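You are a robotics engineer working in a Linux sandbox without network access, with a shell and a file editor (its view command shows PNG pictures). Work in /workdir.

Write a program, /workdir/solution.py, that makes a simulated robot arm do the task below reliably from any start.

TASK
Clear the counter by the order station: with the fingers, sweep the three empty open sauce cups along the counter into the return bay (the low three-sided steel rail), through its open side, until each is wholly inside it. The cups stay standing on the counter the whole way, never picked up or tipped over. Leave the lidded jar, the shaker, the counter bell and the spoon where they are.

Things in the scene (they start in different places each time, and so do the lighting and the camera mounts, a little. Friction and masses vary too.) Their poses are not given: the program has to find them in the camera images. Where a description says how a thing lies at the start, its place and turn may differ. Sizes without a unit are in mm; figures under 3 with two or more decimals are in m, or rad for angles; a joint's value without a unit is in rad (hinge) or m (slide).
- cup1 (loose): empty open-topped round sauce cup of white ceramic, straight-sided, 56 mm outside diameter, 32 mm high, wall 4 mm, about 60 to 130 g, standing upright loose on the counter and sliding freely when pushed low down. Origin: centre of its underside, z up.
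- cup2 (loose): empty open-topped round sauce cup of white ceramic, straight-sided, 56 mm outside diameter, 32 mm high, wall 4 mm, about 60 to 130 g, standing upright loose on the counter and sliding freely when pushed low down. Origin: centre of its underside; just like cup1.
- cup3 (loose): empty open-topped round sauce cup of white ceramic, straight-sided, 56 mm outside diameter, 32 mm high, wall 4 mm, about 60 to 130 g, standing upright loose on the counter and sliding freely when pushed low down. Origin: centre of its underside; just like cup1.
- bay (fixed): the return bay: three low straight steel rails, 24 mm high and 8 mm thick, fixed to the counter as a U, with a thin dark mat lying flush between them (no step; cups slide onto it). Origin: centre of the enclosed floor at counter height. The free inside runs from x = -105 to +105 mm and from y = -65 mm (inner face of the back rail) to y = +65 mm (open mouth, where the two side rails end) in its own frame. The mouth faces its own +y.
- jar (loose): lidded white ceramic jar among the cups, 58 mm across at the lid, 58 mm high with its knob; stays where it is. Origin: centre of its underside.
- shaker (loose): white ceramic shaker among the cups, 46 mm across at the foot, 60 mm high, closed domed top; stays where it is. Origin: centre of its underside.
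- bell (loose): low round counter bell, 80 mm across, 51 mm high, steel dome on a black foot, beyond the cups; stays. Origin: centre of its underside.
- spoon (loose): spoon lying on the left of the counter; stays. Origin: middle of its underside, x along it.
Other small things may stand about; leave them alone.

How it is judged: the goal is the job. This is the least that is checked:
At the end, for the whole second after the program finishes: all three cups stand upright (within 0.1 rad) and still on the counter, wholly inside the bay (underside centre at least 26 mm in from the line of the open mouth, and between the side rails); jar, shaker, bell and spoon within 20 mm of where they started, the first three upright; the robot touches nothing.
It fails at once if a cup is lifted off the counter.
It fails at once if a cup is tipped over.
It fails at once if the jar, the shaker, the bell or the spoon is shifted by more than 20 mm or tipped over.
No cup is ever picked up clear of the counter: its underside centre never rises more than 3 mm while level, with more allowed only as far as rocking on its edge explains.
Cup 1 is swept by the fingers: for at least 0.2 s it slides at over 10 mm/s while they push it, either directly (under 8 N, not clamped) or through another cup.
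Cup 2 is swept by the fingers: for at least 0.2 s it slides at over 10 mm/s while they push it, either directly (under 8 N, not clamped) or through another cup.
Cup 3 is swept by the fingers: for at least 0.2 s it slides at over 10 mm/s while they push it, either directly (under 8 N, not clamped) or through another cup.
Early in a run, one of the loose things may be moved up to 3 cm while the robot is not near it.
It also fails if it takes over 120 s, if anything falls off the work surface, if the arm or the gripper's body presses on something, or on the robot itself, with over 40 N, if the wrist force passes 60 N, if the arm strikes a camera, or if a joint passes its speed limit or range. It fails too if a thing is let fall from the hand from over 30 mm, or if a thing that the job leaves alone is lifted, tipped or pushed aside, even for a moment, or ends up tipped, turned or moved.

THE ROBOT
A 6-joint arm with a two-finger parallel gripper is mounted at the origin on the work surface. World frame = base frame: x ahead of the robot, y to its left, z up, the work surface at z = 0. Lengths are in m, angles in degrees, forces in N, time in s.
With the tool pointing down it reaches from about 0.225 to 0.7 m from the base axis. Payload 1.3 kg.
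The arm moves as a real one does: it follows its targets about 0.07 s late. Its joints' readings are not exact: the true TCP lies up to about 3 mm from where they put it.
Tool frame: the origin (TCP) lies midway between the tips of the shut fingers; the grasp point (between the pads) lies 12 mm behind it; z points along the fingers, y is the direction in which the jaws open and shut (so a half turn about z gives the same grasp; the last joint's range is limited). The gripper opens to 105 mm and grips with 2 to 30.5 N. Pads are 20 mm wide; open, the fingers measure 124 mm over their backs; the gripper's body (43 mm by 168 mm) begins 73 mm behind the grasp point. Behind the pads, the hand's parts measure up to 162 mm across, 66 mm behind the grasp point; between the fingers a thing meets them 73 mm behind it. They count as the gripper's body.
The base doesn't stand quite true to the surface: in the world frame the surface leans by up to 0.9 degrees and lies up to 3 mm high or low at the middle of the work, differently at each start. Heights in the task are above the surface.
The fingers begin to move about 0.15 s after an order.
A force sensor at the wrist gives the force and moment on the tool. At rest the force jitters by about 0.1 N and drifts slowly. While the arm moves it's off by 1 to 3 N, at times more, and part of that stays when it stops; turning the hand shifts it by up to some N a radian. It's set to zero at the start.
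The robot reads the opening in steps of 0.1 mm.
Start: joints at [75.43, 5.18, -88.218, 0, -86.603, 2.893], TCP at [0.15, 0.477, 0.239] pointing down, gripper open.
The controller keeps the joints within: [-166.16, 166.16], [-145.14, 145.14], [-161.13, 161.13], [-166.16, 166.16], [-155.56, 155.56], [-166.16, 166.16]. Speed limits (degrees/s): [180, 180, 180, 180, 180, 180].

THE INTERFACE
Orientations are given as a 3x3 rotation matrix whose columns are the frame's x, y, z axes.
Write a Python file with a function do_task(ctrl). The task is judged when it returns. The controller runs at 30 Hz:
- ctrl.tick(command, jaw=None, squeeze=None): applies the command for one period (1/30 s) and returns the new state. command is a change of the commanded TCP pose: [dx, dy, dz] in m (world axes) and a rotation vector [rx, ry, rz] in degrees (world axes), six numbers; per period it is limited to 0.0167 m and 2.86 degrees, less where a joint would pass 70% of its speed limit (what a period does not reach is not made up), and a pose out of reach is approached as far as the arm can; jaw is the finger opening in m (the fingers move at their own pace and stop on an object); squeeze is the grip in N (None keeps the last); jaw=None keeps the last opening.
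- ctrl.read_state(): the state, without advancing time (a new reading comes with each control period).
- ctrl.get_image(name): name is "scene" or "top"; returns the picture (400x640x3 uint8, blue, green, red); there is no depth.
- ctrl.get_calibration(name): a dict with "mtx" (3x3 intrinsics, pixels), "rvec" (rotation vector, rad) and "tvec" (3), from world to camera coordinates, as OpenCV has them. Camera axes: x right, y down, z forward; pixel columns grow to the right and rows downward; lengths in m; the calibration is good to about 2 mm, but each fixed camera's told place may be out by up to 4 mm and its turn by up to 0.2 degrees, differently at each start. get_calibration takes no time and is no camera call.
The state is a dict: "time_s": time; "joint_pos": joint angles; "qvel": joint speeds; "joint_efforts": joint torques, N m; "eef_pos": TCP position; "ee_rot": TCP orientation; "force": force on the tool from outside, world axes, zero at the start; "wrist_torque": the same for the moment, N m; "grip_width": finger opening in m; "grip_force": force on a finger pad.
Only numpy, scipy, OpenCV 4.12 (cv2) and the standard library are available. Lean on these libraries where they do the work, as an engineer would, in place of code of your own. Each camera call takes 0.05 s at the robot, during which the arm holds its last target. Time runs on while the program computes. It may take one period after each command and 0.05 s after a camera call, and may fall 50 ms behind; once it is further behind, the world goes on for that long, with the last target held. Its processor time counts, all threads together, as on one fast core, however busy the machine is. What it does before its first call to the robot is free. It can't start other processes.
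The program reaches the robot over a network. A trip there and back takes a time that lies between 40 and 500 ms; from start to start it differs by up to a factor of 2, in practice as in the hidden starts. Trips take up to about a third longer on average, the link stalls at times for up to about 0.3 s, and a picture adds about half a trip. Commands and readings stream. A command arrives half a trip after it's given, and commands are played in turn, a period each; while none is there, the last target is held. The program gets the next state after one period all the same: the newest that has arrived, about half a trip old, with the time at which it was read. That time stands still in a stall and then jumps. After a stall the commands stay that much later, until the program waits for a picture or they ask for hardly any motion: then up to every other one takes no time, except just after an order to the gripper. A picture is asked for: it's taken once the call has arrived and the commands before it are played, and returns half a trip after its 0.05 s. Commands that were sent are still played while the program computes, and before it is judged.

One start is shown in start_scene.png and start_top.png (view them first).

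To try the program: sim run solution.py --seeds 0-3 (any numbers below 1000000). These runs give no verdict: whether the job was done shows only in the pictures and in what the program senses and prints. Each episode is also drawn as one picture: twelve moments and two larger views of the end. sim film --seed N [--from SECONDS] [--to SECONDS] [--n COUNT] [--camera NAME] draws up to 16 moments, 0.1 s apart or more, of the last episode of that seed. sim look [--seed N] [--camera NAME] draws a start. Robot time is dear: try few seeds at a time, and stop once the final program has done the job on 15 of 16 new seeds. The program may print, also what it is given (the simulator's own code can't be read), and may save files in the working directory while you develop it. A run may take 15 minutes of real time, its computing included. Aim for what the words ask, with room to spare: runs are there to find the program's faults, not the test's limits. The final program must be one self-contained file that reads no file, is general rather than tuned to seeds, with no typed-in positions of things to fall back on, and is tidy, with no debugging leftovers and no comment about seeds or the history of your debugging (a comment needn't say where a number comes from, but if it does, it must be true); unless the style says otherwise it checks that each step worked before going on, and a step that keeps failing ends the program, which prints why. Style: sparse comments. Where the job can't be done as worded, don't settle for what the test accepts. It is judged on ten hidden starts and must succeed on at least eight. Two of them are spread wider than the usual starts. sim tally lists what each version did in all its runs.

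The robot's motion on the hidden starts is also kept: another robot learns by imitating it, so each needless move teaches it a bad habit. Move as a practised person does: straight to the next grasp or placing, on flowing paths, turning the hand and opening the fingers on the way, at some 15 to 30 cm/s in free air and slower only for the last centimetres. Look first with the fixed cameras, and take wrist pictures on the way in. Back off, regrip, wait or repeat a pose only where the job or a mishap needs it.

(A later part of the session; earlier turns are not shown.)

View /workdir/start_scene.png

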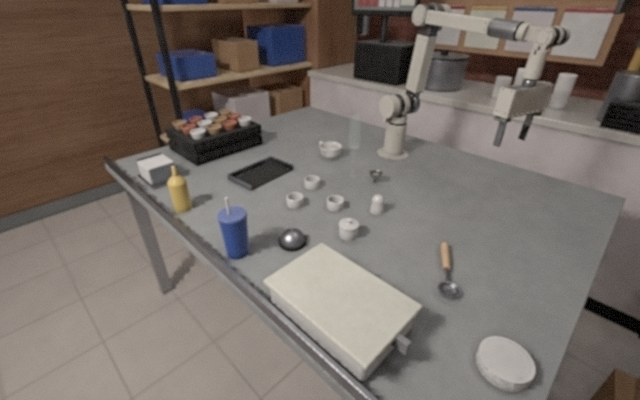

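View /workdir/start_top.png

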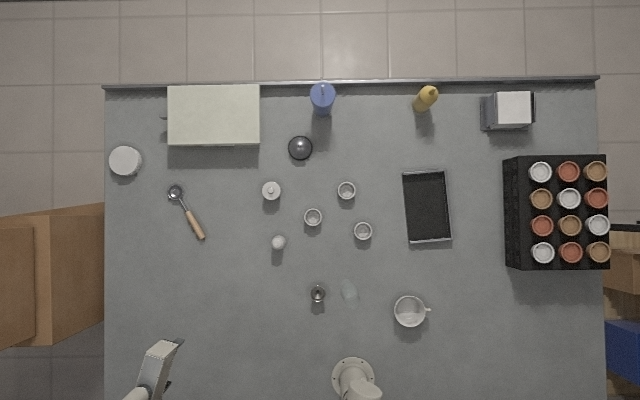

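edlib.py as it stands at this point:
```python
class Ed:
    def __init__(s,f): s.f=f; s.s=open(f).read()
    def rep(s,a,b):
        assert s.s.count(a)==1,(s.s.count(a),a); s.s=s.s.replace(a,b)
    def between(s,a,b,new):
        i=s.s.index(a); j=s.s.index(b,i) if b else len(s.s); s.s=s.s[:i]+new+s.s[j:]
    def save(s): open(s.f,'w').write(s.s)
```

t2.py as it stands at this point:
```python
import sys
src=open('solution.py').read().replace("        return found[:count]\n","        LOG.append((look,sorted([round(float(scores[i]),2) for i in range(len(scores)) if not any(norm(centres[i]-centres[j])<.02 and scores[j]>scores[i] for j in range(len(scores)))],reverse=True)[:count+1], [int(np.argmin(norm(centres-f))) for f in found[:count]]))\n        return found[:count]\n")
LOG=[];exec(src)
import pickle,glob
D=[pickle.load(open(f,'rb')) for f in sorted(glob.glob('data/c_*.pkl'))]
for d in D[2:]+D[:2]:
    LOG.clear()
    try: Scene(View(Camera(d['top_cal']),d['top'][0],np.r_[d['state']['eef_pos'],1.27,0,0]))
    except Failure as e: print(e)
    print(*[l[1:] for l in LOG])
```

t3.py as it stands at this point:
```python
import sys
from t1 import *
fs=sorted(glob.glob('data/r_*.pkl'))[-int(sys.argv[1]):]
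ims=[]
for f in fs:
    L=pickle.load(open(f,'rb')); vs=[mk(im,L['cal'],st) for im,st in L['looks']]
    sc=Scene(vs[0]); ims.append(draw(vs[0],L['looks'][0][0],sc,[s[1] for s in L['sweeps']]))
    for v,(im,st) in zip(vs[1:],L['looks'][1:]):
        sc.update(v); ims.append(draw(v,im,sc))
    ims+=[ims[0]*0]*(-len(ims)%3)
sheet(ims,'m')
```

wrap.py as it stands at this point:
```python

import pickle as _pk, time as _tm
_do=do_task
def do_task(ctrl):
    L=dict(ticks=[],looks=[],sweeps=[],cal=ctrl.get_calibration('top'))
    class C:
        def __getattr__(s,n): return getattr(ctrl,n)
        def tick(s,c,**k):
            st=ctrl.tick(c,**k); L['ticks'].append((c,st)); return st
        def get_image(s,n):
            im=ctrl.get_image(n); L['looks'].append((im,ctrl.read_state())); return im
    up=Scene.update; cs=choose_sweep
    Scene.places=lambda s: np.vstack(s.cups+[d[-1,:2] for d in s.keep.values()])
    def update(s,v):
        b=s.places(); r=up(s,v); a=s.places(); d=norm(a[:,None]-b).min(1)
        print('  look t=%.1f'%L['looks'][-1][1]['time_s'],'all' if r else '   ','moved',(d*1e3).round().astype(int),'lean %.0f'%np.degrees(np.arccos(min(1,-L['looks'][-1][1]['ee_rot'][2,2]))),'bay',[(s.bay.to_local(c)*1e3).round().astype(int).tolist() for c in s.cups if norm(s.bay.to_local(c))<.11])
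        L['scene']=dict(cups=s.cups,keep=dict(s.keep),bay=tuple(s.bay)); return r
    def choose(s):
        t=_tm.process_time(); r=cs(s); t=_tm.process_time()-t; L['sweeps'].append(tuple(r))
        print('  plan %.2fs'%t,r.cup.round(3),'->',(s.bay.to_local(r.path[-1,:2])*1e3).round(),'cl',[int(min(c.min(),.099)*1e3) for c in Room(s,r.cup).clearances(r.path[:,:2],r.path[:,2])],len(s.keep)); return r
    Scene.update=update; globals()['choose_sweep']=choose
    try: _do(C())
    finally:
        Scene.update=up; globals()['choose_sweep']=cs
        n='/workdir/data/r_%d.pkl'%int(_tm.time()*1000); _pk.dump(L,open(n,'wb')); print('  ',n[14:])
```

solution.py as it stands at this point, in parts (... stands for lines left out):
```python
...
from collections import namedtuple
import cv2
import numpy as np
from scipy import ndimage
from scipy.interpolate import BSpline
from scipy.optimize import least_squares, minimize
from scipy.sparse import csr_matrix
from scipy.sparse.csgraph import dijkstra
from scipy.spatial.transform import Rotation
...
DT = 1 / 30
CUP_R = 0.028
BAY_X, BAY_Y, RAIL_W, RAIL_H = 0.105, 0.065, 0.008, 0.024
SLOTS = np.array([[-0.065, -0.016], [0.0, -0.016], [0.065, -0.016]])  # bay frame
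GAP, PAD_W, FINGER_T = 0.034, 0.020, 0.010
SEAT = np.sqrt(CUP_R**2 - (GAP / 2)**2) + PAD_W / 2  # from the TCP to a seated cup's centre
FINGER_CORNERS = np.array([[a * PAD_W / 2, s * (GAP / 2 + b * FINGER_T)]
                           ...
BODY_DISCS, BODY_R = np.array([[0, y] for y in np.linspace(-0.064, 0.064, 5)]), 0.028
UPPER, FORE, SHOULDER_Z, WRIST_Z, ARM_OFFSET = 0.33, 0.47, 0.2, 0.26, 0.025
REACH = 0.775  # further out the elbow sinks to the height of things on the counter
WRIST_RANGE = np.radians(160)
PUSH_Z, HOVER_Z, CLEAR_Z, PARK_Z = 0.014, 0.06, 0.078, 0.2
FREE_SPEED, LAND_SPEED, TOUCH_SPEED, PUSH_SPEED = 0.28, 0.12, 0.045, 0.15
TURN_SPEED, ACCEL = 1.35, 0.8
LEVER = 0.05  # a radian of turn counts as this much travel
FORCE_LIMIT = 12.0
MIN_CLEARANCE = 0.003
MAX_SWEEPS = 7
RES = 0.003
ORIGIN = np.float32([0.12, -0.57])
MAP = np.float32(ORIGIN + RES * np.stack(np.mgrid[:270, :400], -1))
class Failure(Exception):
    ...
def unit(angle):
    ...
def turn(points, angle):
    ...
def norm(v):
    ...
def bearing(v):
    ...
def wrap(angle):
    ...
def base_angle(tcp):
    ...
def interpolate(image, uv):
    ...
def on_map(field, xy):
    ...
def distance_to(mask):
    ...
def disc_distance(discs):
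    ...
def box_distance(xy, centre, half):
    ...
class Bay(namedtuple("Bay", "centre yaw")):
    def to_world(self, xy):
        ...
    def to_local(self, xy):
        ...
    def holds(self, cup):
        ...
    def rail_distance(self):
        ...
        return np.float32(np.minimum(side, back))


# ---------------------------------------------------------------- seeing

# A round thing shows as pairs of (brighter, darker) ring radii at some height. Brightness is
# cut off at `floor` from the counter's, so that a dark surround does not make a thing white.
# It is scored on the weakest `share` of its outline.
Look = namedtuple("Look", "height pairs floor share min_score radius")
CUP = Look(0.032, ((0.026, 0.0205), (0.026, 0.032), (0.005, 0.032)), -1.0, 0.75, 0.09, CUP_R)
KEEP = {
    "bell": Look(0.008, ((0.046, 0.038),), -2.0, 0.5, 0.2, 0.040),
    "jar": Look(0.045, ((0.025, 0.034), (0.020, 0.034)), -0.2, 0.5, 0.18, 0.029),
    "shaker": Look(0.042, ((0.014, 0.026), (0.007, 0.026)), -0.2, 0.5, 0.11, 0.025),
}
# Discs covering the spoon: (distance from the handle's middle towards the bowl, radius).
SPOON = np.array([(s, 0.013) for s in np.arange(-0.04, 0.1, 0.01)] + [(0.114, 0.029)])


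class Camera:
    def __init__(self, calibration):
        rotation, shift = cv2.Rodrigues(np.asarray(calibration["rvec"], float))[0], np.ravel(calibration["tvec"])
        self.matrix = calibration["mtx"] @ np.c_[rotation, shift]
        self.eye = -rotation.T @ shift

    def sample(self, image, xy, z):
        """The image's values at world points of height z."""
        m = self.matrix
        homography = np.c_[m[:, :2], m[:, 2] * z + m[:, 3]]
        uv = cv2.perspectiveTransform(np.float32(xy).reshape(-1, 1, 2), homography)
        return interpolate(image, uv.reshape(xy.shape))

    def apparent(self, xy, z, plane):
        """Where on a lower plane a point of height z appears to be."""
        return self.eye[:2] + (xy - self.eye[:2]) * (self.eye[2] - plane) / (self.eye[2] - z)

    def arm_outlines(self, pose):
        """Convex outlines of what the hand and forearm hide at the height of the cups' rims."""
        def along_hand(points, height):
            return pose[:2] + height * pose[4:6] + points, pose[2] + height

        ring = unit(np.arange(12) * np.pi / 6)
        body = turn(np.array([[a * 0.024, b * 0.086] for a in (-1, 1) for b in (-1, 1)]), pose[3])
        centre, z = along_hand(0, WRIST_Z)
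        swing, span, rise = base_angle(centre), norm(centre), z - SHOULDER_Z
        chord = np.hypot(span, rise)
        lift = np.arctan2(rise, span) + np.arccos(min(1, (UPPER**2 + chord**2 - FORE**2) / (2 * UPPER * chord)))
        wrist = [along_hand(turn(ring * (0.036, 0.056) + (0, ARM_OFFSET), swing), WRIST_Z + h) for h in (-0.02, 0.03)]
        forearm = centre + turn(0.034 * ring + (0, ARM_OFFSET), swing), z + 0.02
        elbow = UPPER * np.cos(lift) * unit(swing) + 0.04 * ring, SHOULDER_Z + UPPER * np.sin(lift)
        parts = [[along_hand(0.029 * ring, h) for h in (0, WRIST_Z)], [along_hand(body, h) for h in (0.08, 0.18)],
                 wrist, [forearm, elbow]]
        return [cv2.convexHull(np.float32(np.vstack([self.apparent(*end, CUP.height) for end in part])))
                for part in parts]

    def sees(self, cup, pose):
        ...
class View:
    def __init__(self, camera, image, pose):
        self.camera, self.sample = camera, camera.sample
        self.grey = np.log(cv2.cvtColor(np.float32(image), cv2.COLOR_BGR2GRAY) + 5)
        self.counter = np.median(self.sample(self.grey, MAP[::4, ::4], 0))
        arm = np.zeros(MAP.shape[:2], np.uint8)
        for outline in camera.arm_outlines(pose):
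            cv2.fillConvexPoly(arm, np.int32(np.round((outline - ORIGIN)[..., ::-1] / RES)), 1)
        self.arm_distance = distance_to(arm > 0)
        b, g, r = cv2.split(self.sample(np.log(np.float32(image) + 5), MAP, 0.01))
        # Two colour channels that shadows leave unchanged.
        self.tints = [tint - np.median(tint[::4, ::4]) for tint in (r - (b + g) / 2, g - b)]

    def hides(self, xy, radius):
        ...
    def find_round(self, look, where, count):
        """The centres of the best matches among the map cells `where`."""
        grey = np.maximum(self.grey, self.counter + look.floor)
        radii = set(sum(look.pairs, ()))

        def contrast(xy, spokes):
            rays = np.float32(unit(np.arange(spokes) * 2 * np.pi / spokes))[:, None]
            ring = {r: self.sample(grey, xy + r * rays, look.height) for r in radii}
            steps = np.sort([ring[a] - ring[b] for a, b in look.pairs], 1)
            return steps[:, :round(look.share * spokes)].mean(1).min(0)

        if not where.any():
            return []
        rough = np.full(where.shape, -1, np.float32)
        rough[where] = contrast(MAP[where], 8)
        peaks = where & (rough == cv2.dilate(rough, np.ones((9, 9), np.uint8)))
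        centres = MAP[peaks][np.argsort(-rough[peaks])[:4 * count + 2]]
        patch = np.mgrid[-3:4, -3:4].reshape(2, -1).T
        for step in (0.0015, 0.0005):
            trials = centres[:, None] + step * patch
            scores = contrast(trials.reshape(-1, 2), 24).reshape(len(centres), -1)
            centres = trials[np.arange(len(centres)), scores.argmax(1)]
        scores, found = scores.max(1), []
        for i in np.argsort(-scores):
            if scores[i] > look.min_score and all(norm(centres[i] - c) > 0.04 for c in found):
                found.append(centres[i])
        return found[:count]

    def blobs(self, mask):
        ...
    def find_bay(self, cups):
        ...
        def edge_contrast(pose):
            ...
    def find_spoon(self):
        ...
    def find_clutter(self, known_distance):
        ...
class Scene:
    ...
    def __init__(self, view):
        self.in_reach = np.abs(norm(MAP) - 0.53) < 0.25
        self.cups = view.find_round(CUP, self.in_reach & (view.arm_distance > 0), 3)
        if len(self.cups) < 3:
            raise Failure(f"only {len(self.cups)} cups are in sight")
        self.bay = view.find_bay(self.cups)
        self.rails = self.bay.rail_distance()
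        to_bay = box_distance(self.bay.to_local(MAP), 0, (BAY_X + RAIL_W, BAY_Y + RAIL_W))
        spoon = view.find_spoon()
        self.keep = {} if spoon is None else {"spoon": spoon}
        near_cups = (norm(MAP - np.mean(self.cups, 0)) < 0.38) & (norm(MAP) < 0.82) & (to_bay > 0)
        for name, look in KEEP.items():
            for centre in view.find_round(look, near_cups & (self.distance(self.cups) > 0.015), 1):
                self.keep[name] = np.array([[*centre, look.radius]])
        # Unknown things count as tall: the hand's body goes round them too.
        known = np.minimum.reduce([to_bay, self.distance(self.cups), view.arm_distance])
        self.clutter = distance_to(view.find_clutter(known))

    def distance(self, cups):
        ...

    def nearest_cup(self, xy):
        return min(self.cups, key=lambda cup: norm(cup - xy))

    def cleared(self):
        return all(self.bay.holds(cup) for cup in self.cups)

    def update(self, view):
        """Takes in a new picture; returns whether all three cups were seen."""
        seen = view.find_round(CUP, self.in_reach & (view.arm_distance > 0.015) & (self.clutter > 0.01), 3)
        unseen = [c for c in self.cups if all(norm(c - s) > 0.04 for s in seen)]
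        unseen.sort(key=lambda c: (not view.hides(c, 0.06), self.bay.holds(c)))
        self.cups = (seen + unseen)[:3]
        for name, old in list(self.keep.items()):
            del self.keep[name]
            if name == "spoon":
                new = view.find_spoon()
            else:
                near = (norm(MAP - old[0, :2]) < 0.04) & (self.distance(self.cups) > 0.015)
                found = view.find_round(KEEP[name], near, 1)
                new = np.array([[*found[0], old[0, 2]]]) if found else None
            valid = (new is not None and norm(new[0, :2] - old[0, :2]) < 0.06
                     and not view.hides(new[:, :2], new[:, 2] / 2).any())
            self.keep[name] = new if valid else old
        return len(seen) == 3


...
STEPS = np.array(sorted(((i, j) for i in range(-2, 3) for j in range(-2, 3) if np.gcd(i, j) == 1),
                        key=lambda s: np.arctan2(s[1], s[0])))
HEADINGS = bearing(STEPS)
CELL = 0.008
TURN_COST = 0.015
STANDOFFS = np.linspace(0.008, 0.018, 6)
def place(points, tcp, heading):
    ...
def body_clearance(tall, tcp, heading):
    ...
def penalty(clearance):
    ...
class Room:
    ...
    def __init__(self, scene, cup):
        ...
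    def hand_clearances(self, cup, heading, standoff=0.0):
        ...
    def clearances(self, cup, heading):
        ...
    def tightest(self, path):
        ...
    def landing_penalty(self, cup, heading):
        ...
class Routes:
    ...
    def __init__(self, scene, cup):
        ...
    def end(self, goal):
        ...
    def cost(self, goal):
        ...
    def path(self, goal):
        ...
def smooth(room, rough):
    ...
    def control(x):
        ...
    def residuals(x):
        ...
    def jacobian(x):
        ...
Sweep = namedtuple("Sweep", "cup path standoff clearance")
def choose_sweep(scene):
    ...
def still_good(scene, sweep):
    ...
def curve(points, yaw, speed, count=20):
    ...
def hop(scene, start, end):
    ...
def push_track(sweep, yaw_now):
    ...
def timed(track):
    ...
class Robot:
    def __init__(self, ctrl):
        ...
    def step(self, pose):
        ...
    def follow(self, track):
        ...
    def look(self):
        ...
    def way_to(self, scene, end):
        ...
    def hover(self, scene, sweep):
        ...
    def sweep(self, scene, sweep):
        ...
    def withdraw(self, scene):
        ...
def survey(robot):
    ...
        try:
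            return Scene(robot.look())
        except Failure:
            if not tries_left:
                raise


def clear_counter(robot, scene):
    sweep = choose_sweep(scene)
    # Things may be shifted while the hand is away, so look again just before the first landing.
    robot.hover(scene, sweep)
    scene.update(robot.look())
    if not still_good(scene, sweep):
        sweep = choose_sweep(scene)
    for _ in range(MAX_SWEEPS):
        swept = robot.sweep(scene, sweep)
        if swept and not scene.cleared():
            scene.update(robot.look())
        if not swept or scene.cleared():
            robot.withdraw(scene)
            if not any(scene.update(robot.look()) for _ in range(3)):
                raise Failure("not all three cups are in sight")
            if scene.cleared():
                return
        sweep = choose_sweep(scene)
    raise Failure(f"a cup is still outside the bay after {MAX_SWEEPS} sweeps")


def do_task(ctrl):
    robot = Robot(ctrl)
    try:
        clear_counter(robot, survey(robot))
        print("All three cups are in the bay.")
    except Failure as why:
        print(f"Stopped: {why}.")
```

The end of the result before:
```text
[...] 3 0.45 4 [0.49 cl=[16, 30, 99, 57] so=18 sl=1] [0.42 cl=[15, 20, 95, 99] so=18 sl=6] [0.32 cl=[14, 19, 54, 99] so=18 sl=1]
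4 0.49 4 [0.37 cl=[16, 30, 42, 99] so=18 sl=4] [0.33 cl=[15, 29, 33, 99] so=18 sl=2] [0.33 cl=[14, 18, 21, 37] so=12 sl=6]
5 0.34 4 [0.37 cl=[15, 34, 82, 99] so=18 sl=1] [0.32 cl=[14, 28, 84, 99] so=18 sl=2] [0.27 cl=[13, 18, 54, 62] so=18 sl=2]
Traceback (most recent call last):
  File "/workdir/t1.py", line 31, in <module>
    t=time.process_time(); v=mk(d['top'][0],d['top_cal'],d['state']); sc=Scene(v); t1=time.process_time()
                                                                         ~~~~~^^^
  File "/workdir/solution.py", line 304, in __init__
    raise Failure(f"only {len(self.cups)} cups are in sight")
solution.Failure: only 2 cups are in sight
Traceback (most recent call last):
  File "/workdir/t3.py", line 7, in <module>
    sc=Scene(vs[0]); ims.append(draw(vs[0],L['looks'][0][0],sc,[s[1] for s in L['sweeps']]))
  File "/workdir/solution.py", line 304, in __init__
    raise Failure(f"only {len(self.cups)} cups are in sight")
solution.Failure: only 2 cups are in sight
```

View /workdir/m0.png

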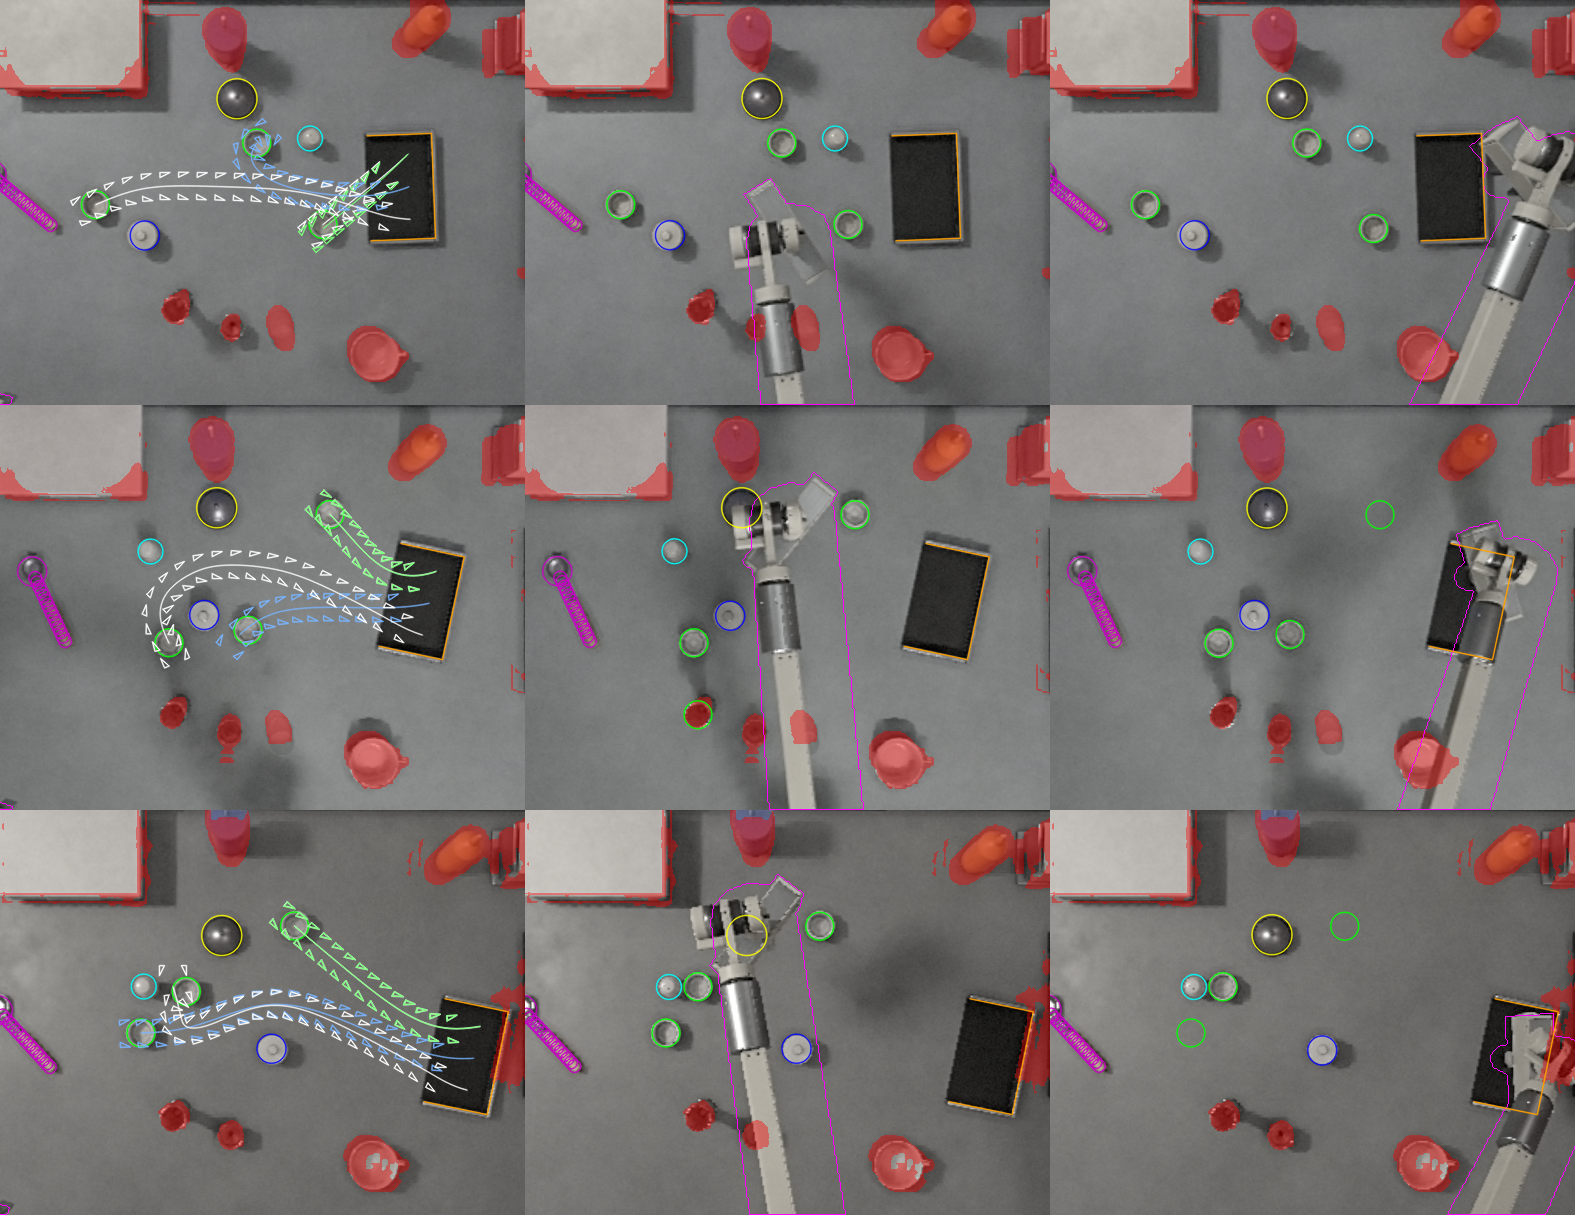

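```bash
cd /workdir; python3 - <<'E'
from edlib import Ed
e=Ed('solution.py')
e.between("# It is scored on","# Discs covering",'''# It is scored on the weakest `share` of its visible outline, if at least `visible` of that shows.
Look = namedtuple("Look", "height pairs floor share visible min_score radius")
CUP = Look(0.032, ((0.026, 0.0205), (0.026, 0.032)), -1.0, 0.75, 0.37, 0.12, CUP_R)
KEEP = {
    "bell": Look(0.008, ((0.046, 0.038),), -2.0, 0.5, 0.8, 0.2, 0.040),
    "jar": Look(0.045, ((0.025, 0.034), (0.020, 0.034)), -0.2, 0.5, 0.8, 0.18, 0.029),
    "shaker": Look(0.042, ((0.014, 0.026), (0.007, 0.026)), -0.2, 0.5, 0.8, 0.11, 0.025),
}
''')
e.between("    def sample(self, image","    def apparent",'''    def project(self, xy, z):
        m = self.matrix
        homography = np.c_[m[:, :2], m[:, 2] * z + m[:, 3]]
        return cv2.perspectiveTransform(np.float32(xy).reshape(-1, 1, 2), homography).reshape(xy.shape)

    def sample(self, image, xy, z):
        return interpolate(image, self.project(xy, z))

''')
e.between("        arm = np.zeros(MAP","        b, g, r =",'''        self.arm = np.zeros(self.grey.shape, np.uint8)
        for outline in camera.arm_outlines(pose):
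            cv2.fillConvexPoly(self.arm, np.int32(np.round(camera.project(outline, CUP.height))), 1)
        self.arm_distance = distance_to(self.sample(self.arm, MAP, CUP.height) > 0)
''')
e.rep("        grey = np.maximum(self.grey, self.counter + look.floor)\n","        grey = np.maximum(self.grey, self.counter + look.floor)\n        grey[self.arm > 0] = np.nan\n")
e.rep("            return steps[:, :round(look.share * spokes)].mean(1).min(0)\n",'''            shown = np.isfinite(steps).sum(1, keepdims=True)
            used = np.maximum(1, np.round(look.share * shown)).astype(int)
            means = np.take_along_axis(steps.cumsum(1), used - 1, 1) / used
            return np.where(shown >= look.visible * spokes, means, -1).min(0)[0]
''')
e.rep('''        parts = [[along_hand(0.029 * ring, h) for h in (0, WRIST_Z)], [along_hand(body, h) for h in (0.08, 0.18)],
                 wrist, [forearm, elbow]]
''','''        parts = [[along_hand(turn(corners * (0.014, 0.031), pose[3]), h) for h in (0, 0.08)],
                 [along_hand(turn(corners * (0.026, 0.088), pose[3]), h) for h in (0.08, 0.18)],
                 [along_hand(0.03 * ring, h) for h in (0.18, WRIST_Z)], wrist, [forearm, elbow]]
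''')
e.rep("        body = turn(np.array([[a * 0.024, b * 0.086] for a in (-1, 1) for b in (-1, 1)]), pose[3])\n","        corners = np.array([[1, 1], [1, -1], [-1, 1], [-1, -1]])\n")
e.between("    def update(self, view)","        for name, old in",'''    def update(self, view):
        """Takes in a new picture; returns how many cups are seen and how many are hidden."""
        seen = view.find_round(CUP, self.in_reach & (self.clutter > 0.01), 3)
        unseen = [c for c in self.cups if all(norm(c - s) > 0.04 for s in seen)]
        unseen.sort(key=lambda c: (not view.hides(c, CUP_R), self.bay.holds(c)))
        self.cups = (seen + unseen)[:3]
        hidden = sum(view.hides(c, CUP_R) for c in self.cups[len(seen):])
''')
e.rep("return len(seen) == 3","return len(seen), hidden")
e.rep("self.in_reach & (view.arm_distance > 0), 3)","self.in_reach, 3)")
e.between("def clear_counter","def do_task",'''def look_from_afar(robot, scene):
    robot.withdraw(scene)
    if not any(scene.update(robot.look())[0] == 3 for _ in range(3)):
        raise Failure("not all three cups are in sight")


def look_from_here(robot, scene):
    if sum(scene.update(robot.look())) < 3:
        look_from_afar(robot, scene)


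def clear_counter(robot, scene):
    sweep = choose_sweep(scene)
    # Things may be shifted while the hand is away, so look again just before the first landing.
    robot.hover(scene, sweep)
    look_from_here(robot, scene)
    if not still_good(scene, sweep):
        sweep = choose_sweep(scene)
    for _ in range(MAX_SWEEPS):
        swept = robot.sweep(scene, sweep)
        if swept and not scene.cleared():
            look_from_here(robot, scene)
        if not swept or scene.cleared():
            look_from_afar(robot, scene)
            if scene.cleared():
                return
        sweep = choose_sweep(scene)
    raise Failure(f"a cup is still outside the bay after {MAX_SWEEPS} sweeps")


''')
e.save()
e=Ed('wrap.py'); e.rep("'all' if r else '   '","[int(x) for x in r]"); e.save()
E
export OMP_NUM_THREADS=1 OPENBLAS_NUM_THREADS=1; python3 t2.py | cut -c1-42 | paste - - -; python3 t1.py | cut -c1-150 && cp m0.png a0.png && python3 t3.py 6
```

```text
([0.28, 0.27, 0.27, -0.0], [0, 2, 1]) ([0.	([0.34, 0.32, 0.31, 0.01], [0, 1, 2]) ([0.	([0.25, 0.24, 0.19, -0.0], [1, 0, 2]) ([0.
([0.32, 0.3, 0.29, 0.07], [1, 0, 2]) ([0.6	([0.25, 0.22, 0.2, 0.01], [0, 2, 1]) ([0.5	([0.32, 0.28, 0.27, 0.08], [0, 1, 2]) ([0.
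([0.3, 0.28, 0.28, 0.0], [1, 0, 2]) ([0.58	([0.33, 0.3, 0.27, 0.04], [1, 0, 2]) ([0.6	([0.27, 0.25, 0.25, 0.01], [2, 0, 1]) ([0.
([0.3, 0.29, 0.26, 0.02], [0, 1, 2]) ([0.7	([0.31, 0.3, 0.27, -0.0], [1, 2, 0]) ([0.6	([0.27, 0.21, 0.21, 0.0], [0, 1, 2]) ([0.5
([0.31, 0.27, 0.25, 0.01], [0, 1, 2]) ([0.	([0.26, 0.25, 0.21, 0.01], [1, 0, 2]) ([0.	([0.34, 0.33, 0.33, 0.06], [0, 1, 2]) ([0.
([0.29, 0.27, 0.23, 0.01], [0, 1, 2]) ([0.	([0.26, 0.24, 0.19, 0.01], [2, 0, 1]) ([0.	([0.29, 0.23, 0.22, 0.02], [0, 2, 1]) ([0.
([0.3, 0.27, 0.26, -0.0], [0, 1, 2]) ([0.6	([0.26, 0.25, 0.22, 0.0], [0, 1, 2]) ([0.5	([0.35, 0.32, 0.29, 0.01], [1, 0, 2]) ([0.
([0.27, 0.25, 0.25, 0.01], [1, 2, 0]) ([0.	([0.34, 0.26, 0.23, 0.0], [0, 1, 2]) ([0.4	([0.29, 0.28, 0.28, 0.02], [0, 1, 2]) ([0.
([0.27, 0.26, 0.19, 0.0], [0, 1, 2]) ([0.5	([0.34, 0.32, 0.32, -0.0], [0, 2, 1]) ([0.	
0 0.50 4 [0.39 cl=[16, 23, 52, 31] so=18 sl=7] [0.28 cl=[15, 27, 79, 99] so=18 sl=3] [0.21 cl=[13, 18, 36, 99] so=18 sl=4]
1 0.39 4 [0.20 cl=[15, 38, 99, 99] so=18 sl=1] [0.25 cl=[14, 18, 47, 99] so=18 sl=8] [0.34 cl=[13, 18, 86, 99] so=18 sl=3]
2 0.55 4 [0.35 cl=[16, 30, 50, 39] so=18 sl=2] [0.28 cl=[15, 25, 67, 99] so=18 sl=5] [0.33 cl=[14, 18, 43, 99] so=18 sl=3]
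3 0.49 4 [0.46 cl=[16, 30, 99, 57] so=18 sl=2] [0.40 cl=[15, 20, 91, 99] so=18 sl=7] [0.34 cl=[14, 19, 56, 99] so=18 sl=3]
4 0.37 4 [0.31 cl=[16, 30, 42, 99] so=18 sl=4] [0.28 cl=[15, 29, 33, 99] so=18 sl=2] [0.36 cl=[14, 18, 21, 37] so=12 sl=6]
5 0.39 4 [0.41 cl=[15, 35, 82, 99] so=18 sl=1] [0.39 cl=[14, 28, 84, 99] so=18 sl=2] [0.41 cl=[13, 18, 54, 62] so=18 sl=3]
6 0.50 4 [0.26 cl=[16, 30, 99, 99] so=18 sl=2] [0.25 cl=[15, 37, 99, 42] so=18 sl=2] [0.40 cl=[13, 19, 29, 99] so=18 sl=6]
7 0.53 4 [0.28 cl=[16, 31, 87, 99] so=18 sl=3] [0.28 cl=[14, 22, 93, 99] so=18 sl=8] [0.25 cl=[13, 18, 50, 99] so=18 sl=2]
8 0.50 4 [0.58 cl=[15, 18, 13, 99] so=18 sl=7] [0.47 cl=[15, 18, 13, 99] so=18 sl=8] [0.41 cl=[10, 12, 34, 52] so=18 sl=8]
9 0.52 4 [0.36 cl=[15, 27, 80, 99] so=18 sl=5] [0.31 cl=[14, 33, 75, 99] so=18 sl=2] [0.26 cl=[14, 18, 52, 99] so=18 sl=3]
10 0.49 4 [0.38 cl=[16, 30, 53, 99] so=18 sl=2] [0.36 cl=[15, 30, 59, 99] so=18 sl=2] [0.28 cl=[14, 18, 41, 70] so=18 sl=4]
11 0.52 4 [0.19 cl=[15, 31, 99, 99] so=18 sl=3] [0.17 cl=[15, 32, 99, 99] so=18 sl=2] [0.13 cl=[14, 18, 45, 99] so=18 sl=1]
12 0.48 4 [0.30 cl=[16, 31, 99, 99] so=18 sl=2] [0.29 cl=[15, 28, 99, 80] so=18 sl=4] [0.30 cl=[14, 18, 70, 99] so=18 sl=5]
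13 0.55 4 [0.32 cl=[15, 30, 75, 99] so=18 sl=2] [0.30 cl=[15, 31, 83, 99] so=18 sl=2] [0.32 cl=[14, 18, 42, 99] so=18 sl=5]
14 0.53 4 [0.46 cl=[16, 32, 48, 99] so=18 sl=2] [0.43 cl=[15, 32, 36, 99] so=18 sl=2] [0.38 cl=[14, 18, 37, 99] so=18 sl=3]
15 0.57 4 [0.46 cl=[15, 31, 98, 99] so=18 sl=2] [0.44 cl=[14, 30, 92, 99] so=18 sl=2] [0.40 cl=[14, 19, 38, 99] so=18 sl=3]
16 0.51 4 [0.35 cl=[15, 33, 24, 79] so=18 sl=1] [0.34 cl=[14, 32, 24, 81] so=18 sl=1] [0.30 cl=[14, 18, 24, 71] so=18 sl=3]
17 0.46 4 [0.43 cl=[15, 26, 99, 99] so=18 sl=5] [0.31 cl=[14, 31, 52, 99] so=18 sl=3] [0.29 cl=[14, 18, 37, 81] so=18 sl=2]
18 0.53 4 [0.33 cl=[15, 31, 99, 99] so=18 sl=2] [0.35 cl=[15, 32, 45, 91] so=18 sl=2] [0.41 cl=[13, 18, 57, 84] so=18 sl=2]
19 0.50 4 [0.21 cl=[16, 30, 87, 99] so=18 sl=2] [0.16 cl=[15, 35, 99, 99] so=18 sl=2] [0.18 cl=[14, 18, 75, 46] so=18 sl=3]
20 0.54 4 [0.44 cl=[15, 33, 77, 99] so=18 sl=2] [0.40 cl=[15, 35, 99, 99] so=18 sl=3] [0.36 cl=[14, 18, 99, 99] so=18 sl=4]
21 0.46 4 [0.38 cl=[15, 38, 64, 46] so=18 sl=1] [0.47 cl=[12, 14, 67, 99] so=18 sl=3] [0.51 cl=[12, 14, 41, 99] so=18 sl=3]
22 0.53 4 [0.41 cl=[15, 29, 46, 64] so=16 sl=4] [0.23 cl=[15, 31, 99, 99] so=18 sl=4] [0.29 cl=[14, 18, 79, 99] so=18 sl=4]
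23 0.41 4 [0.29 cl=[16, 33, 99, 99] so=18 sl=1] [0.34 cl=[15, 34, 46, 99] so=18 sl=2] [0.23 cl=[14, 18, 58, 99] so=18 sl=3]
24 0.38 4 [0.42 cl=[13, 15, 49, 99] so=18 sl=3] [0.57 cl=[13, 16, 40, 99] so=18 sl=4] [0.26 cl=[13, 15, 37, 99] so=18 sl=5]
25 0.41 4 [0.52 cl=[15, 23, 51, 94] so=18 sl=1] [0.38 cl=[15, 22, 91, 99] so=18 sl=2] [0.26 cl=[13, 18, 21, 99] so=18 sl=3]
```

View /workdir/m0.png

View /workdir/a0.png

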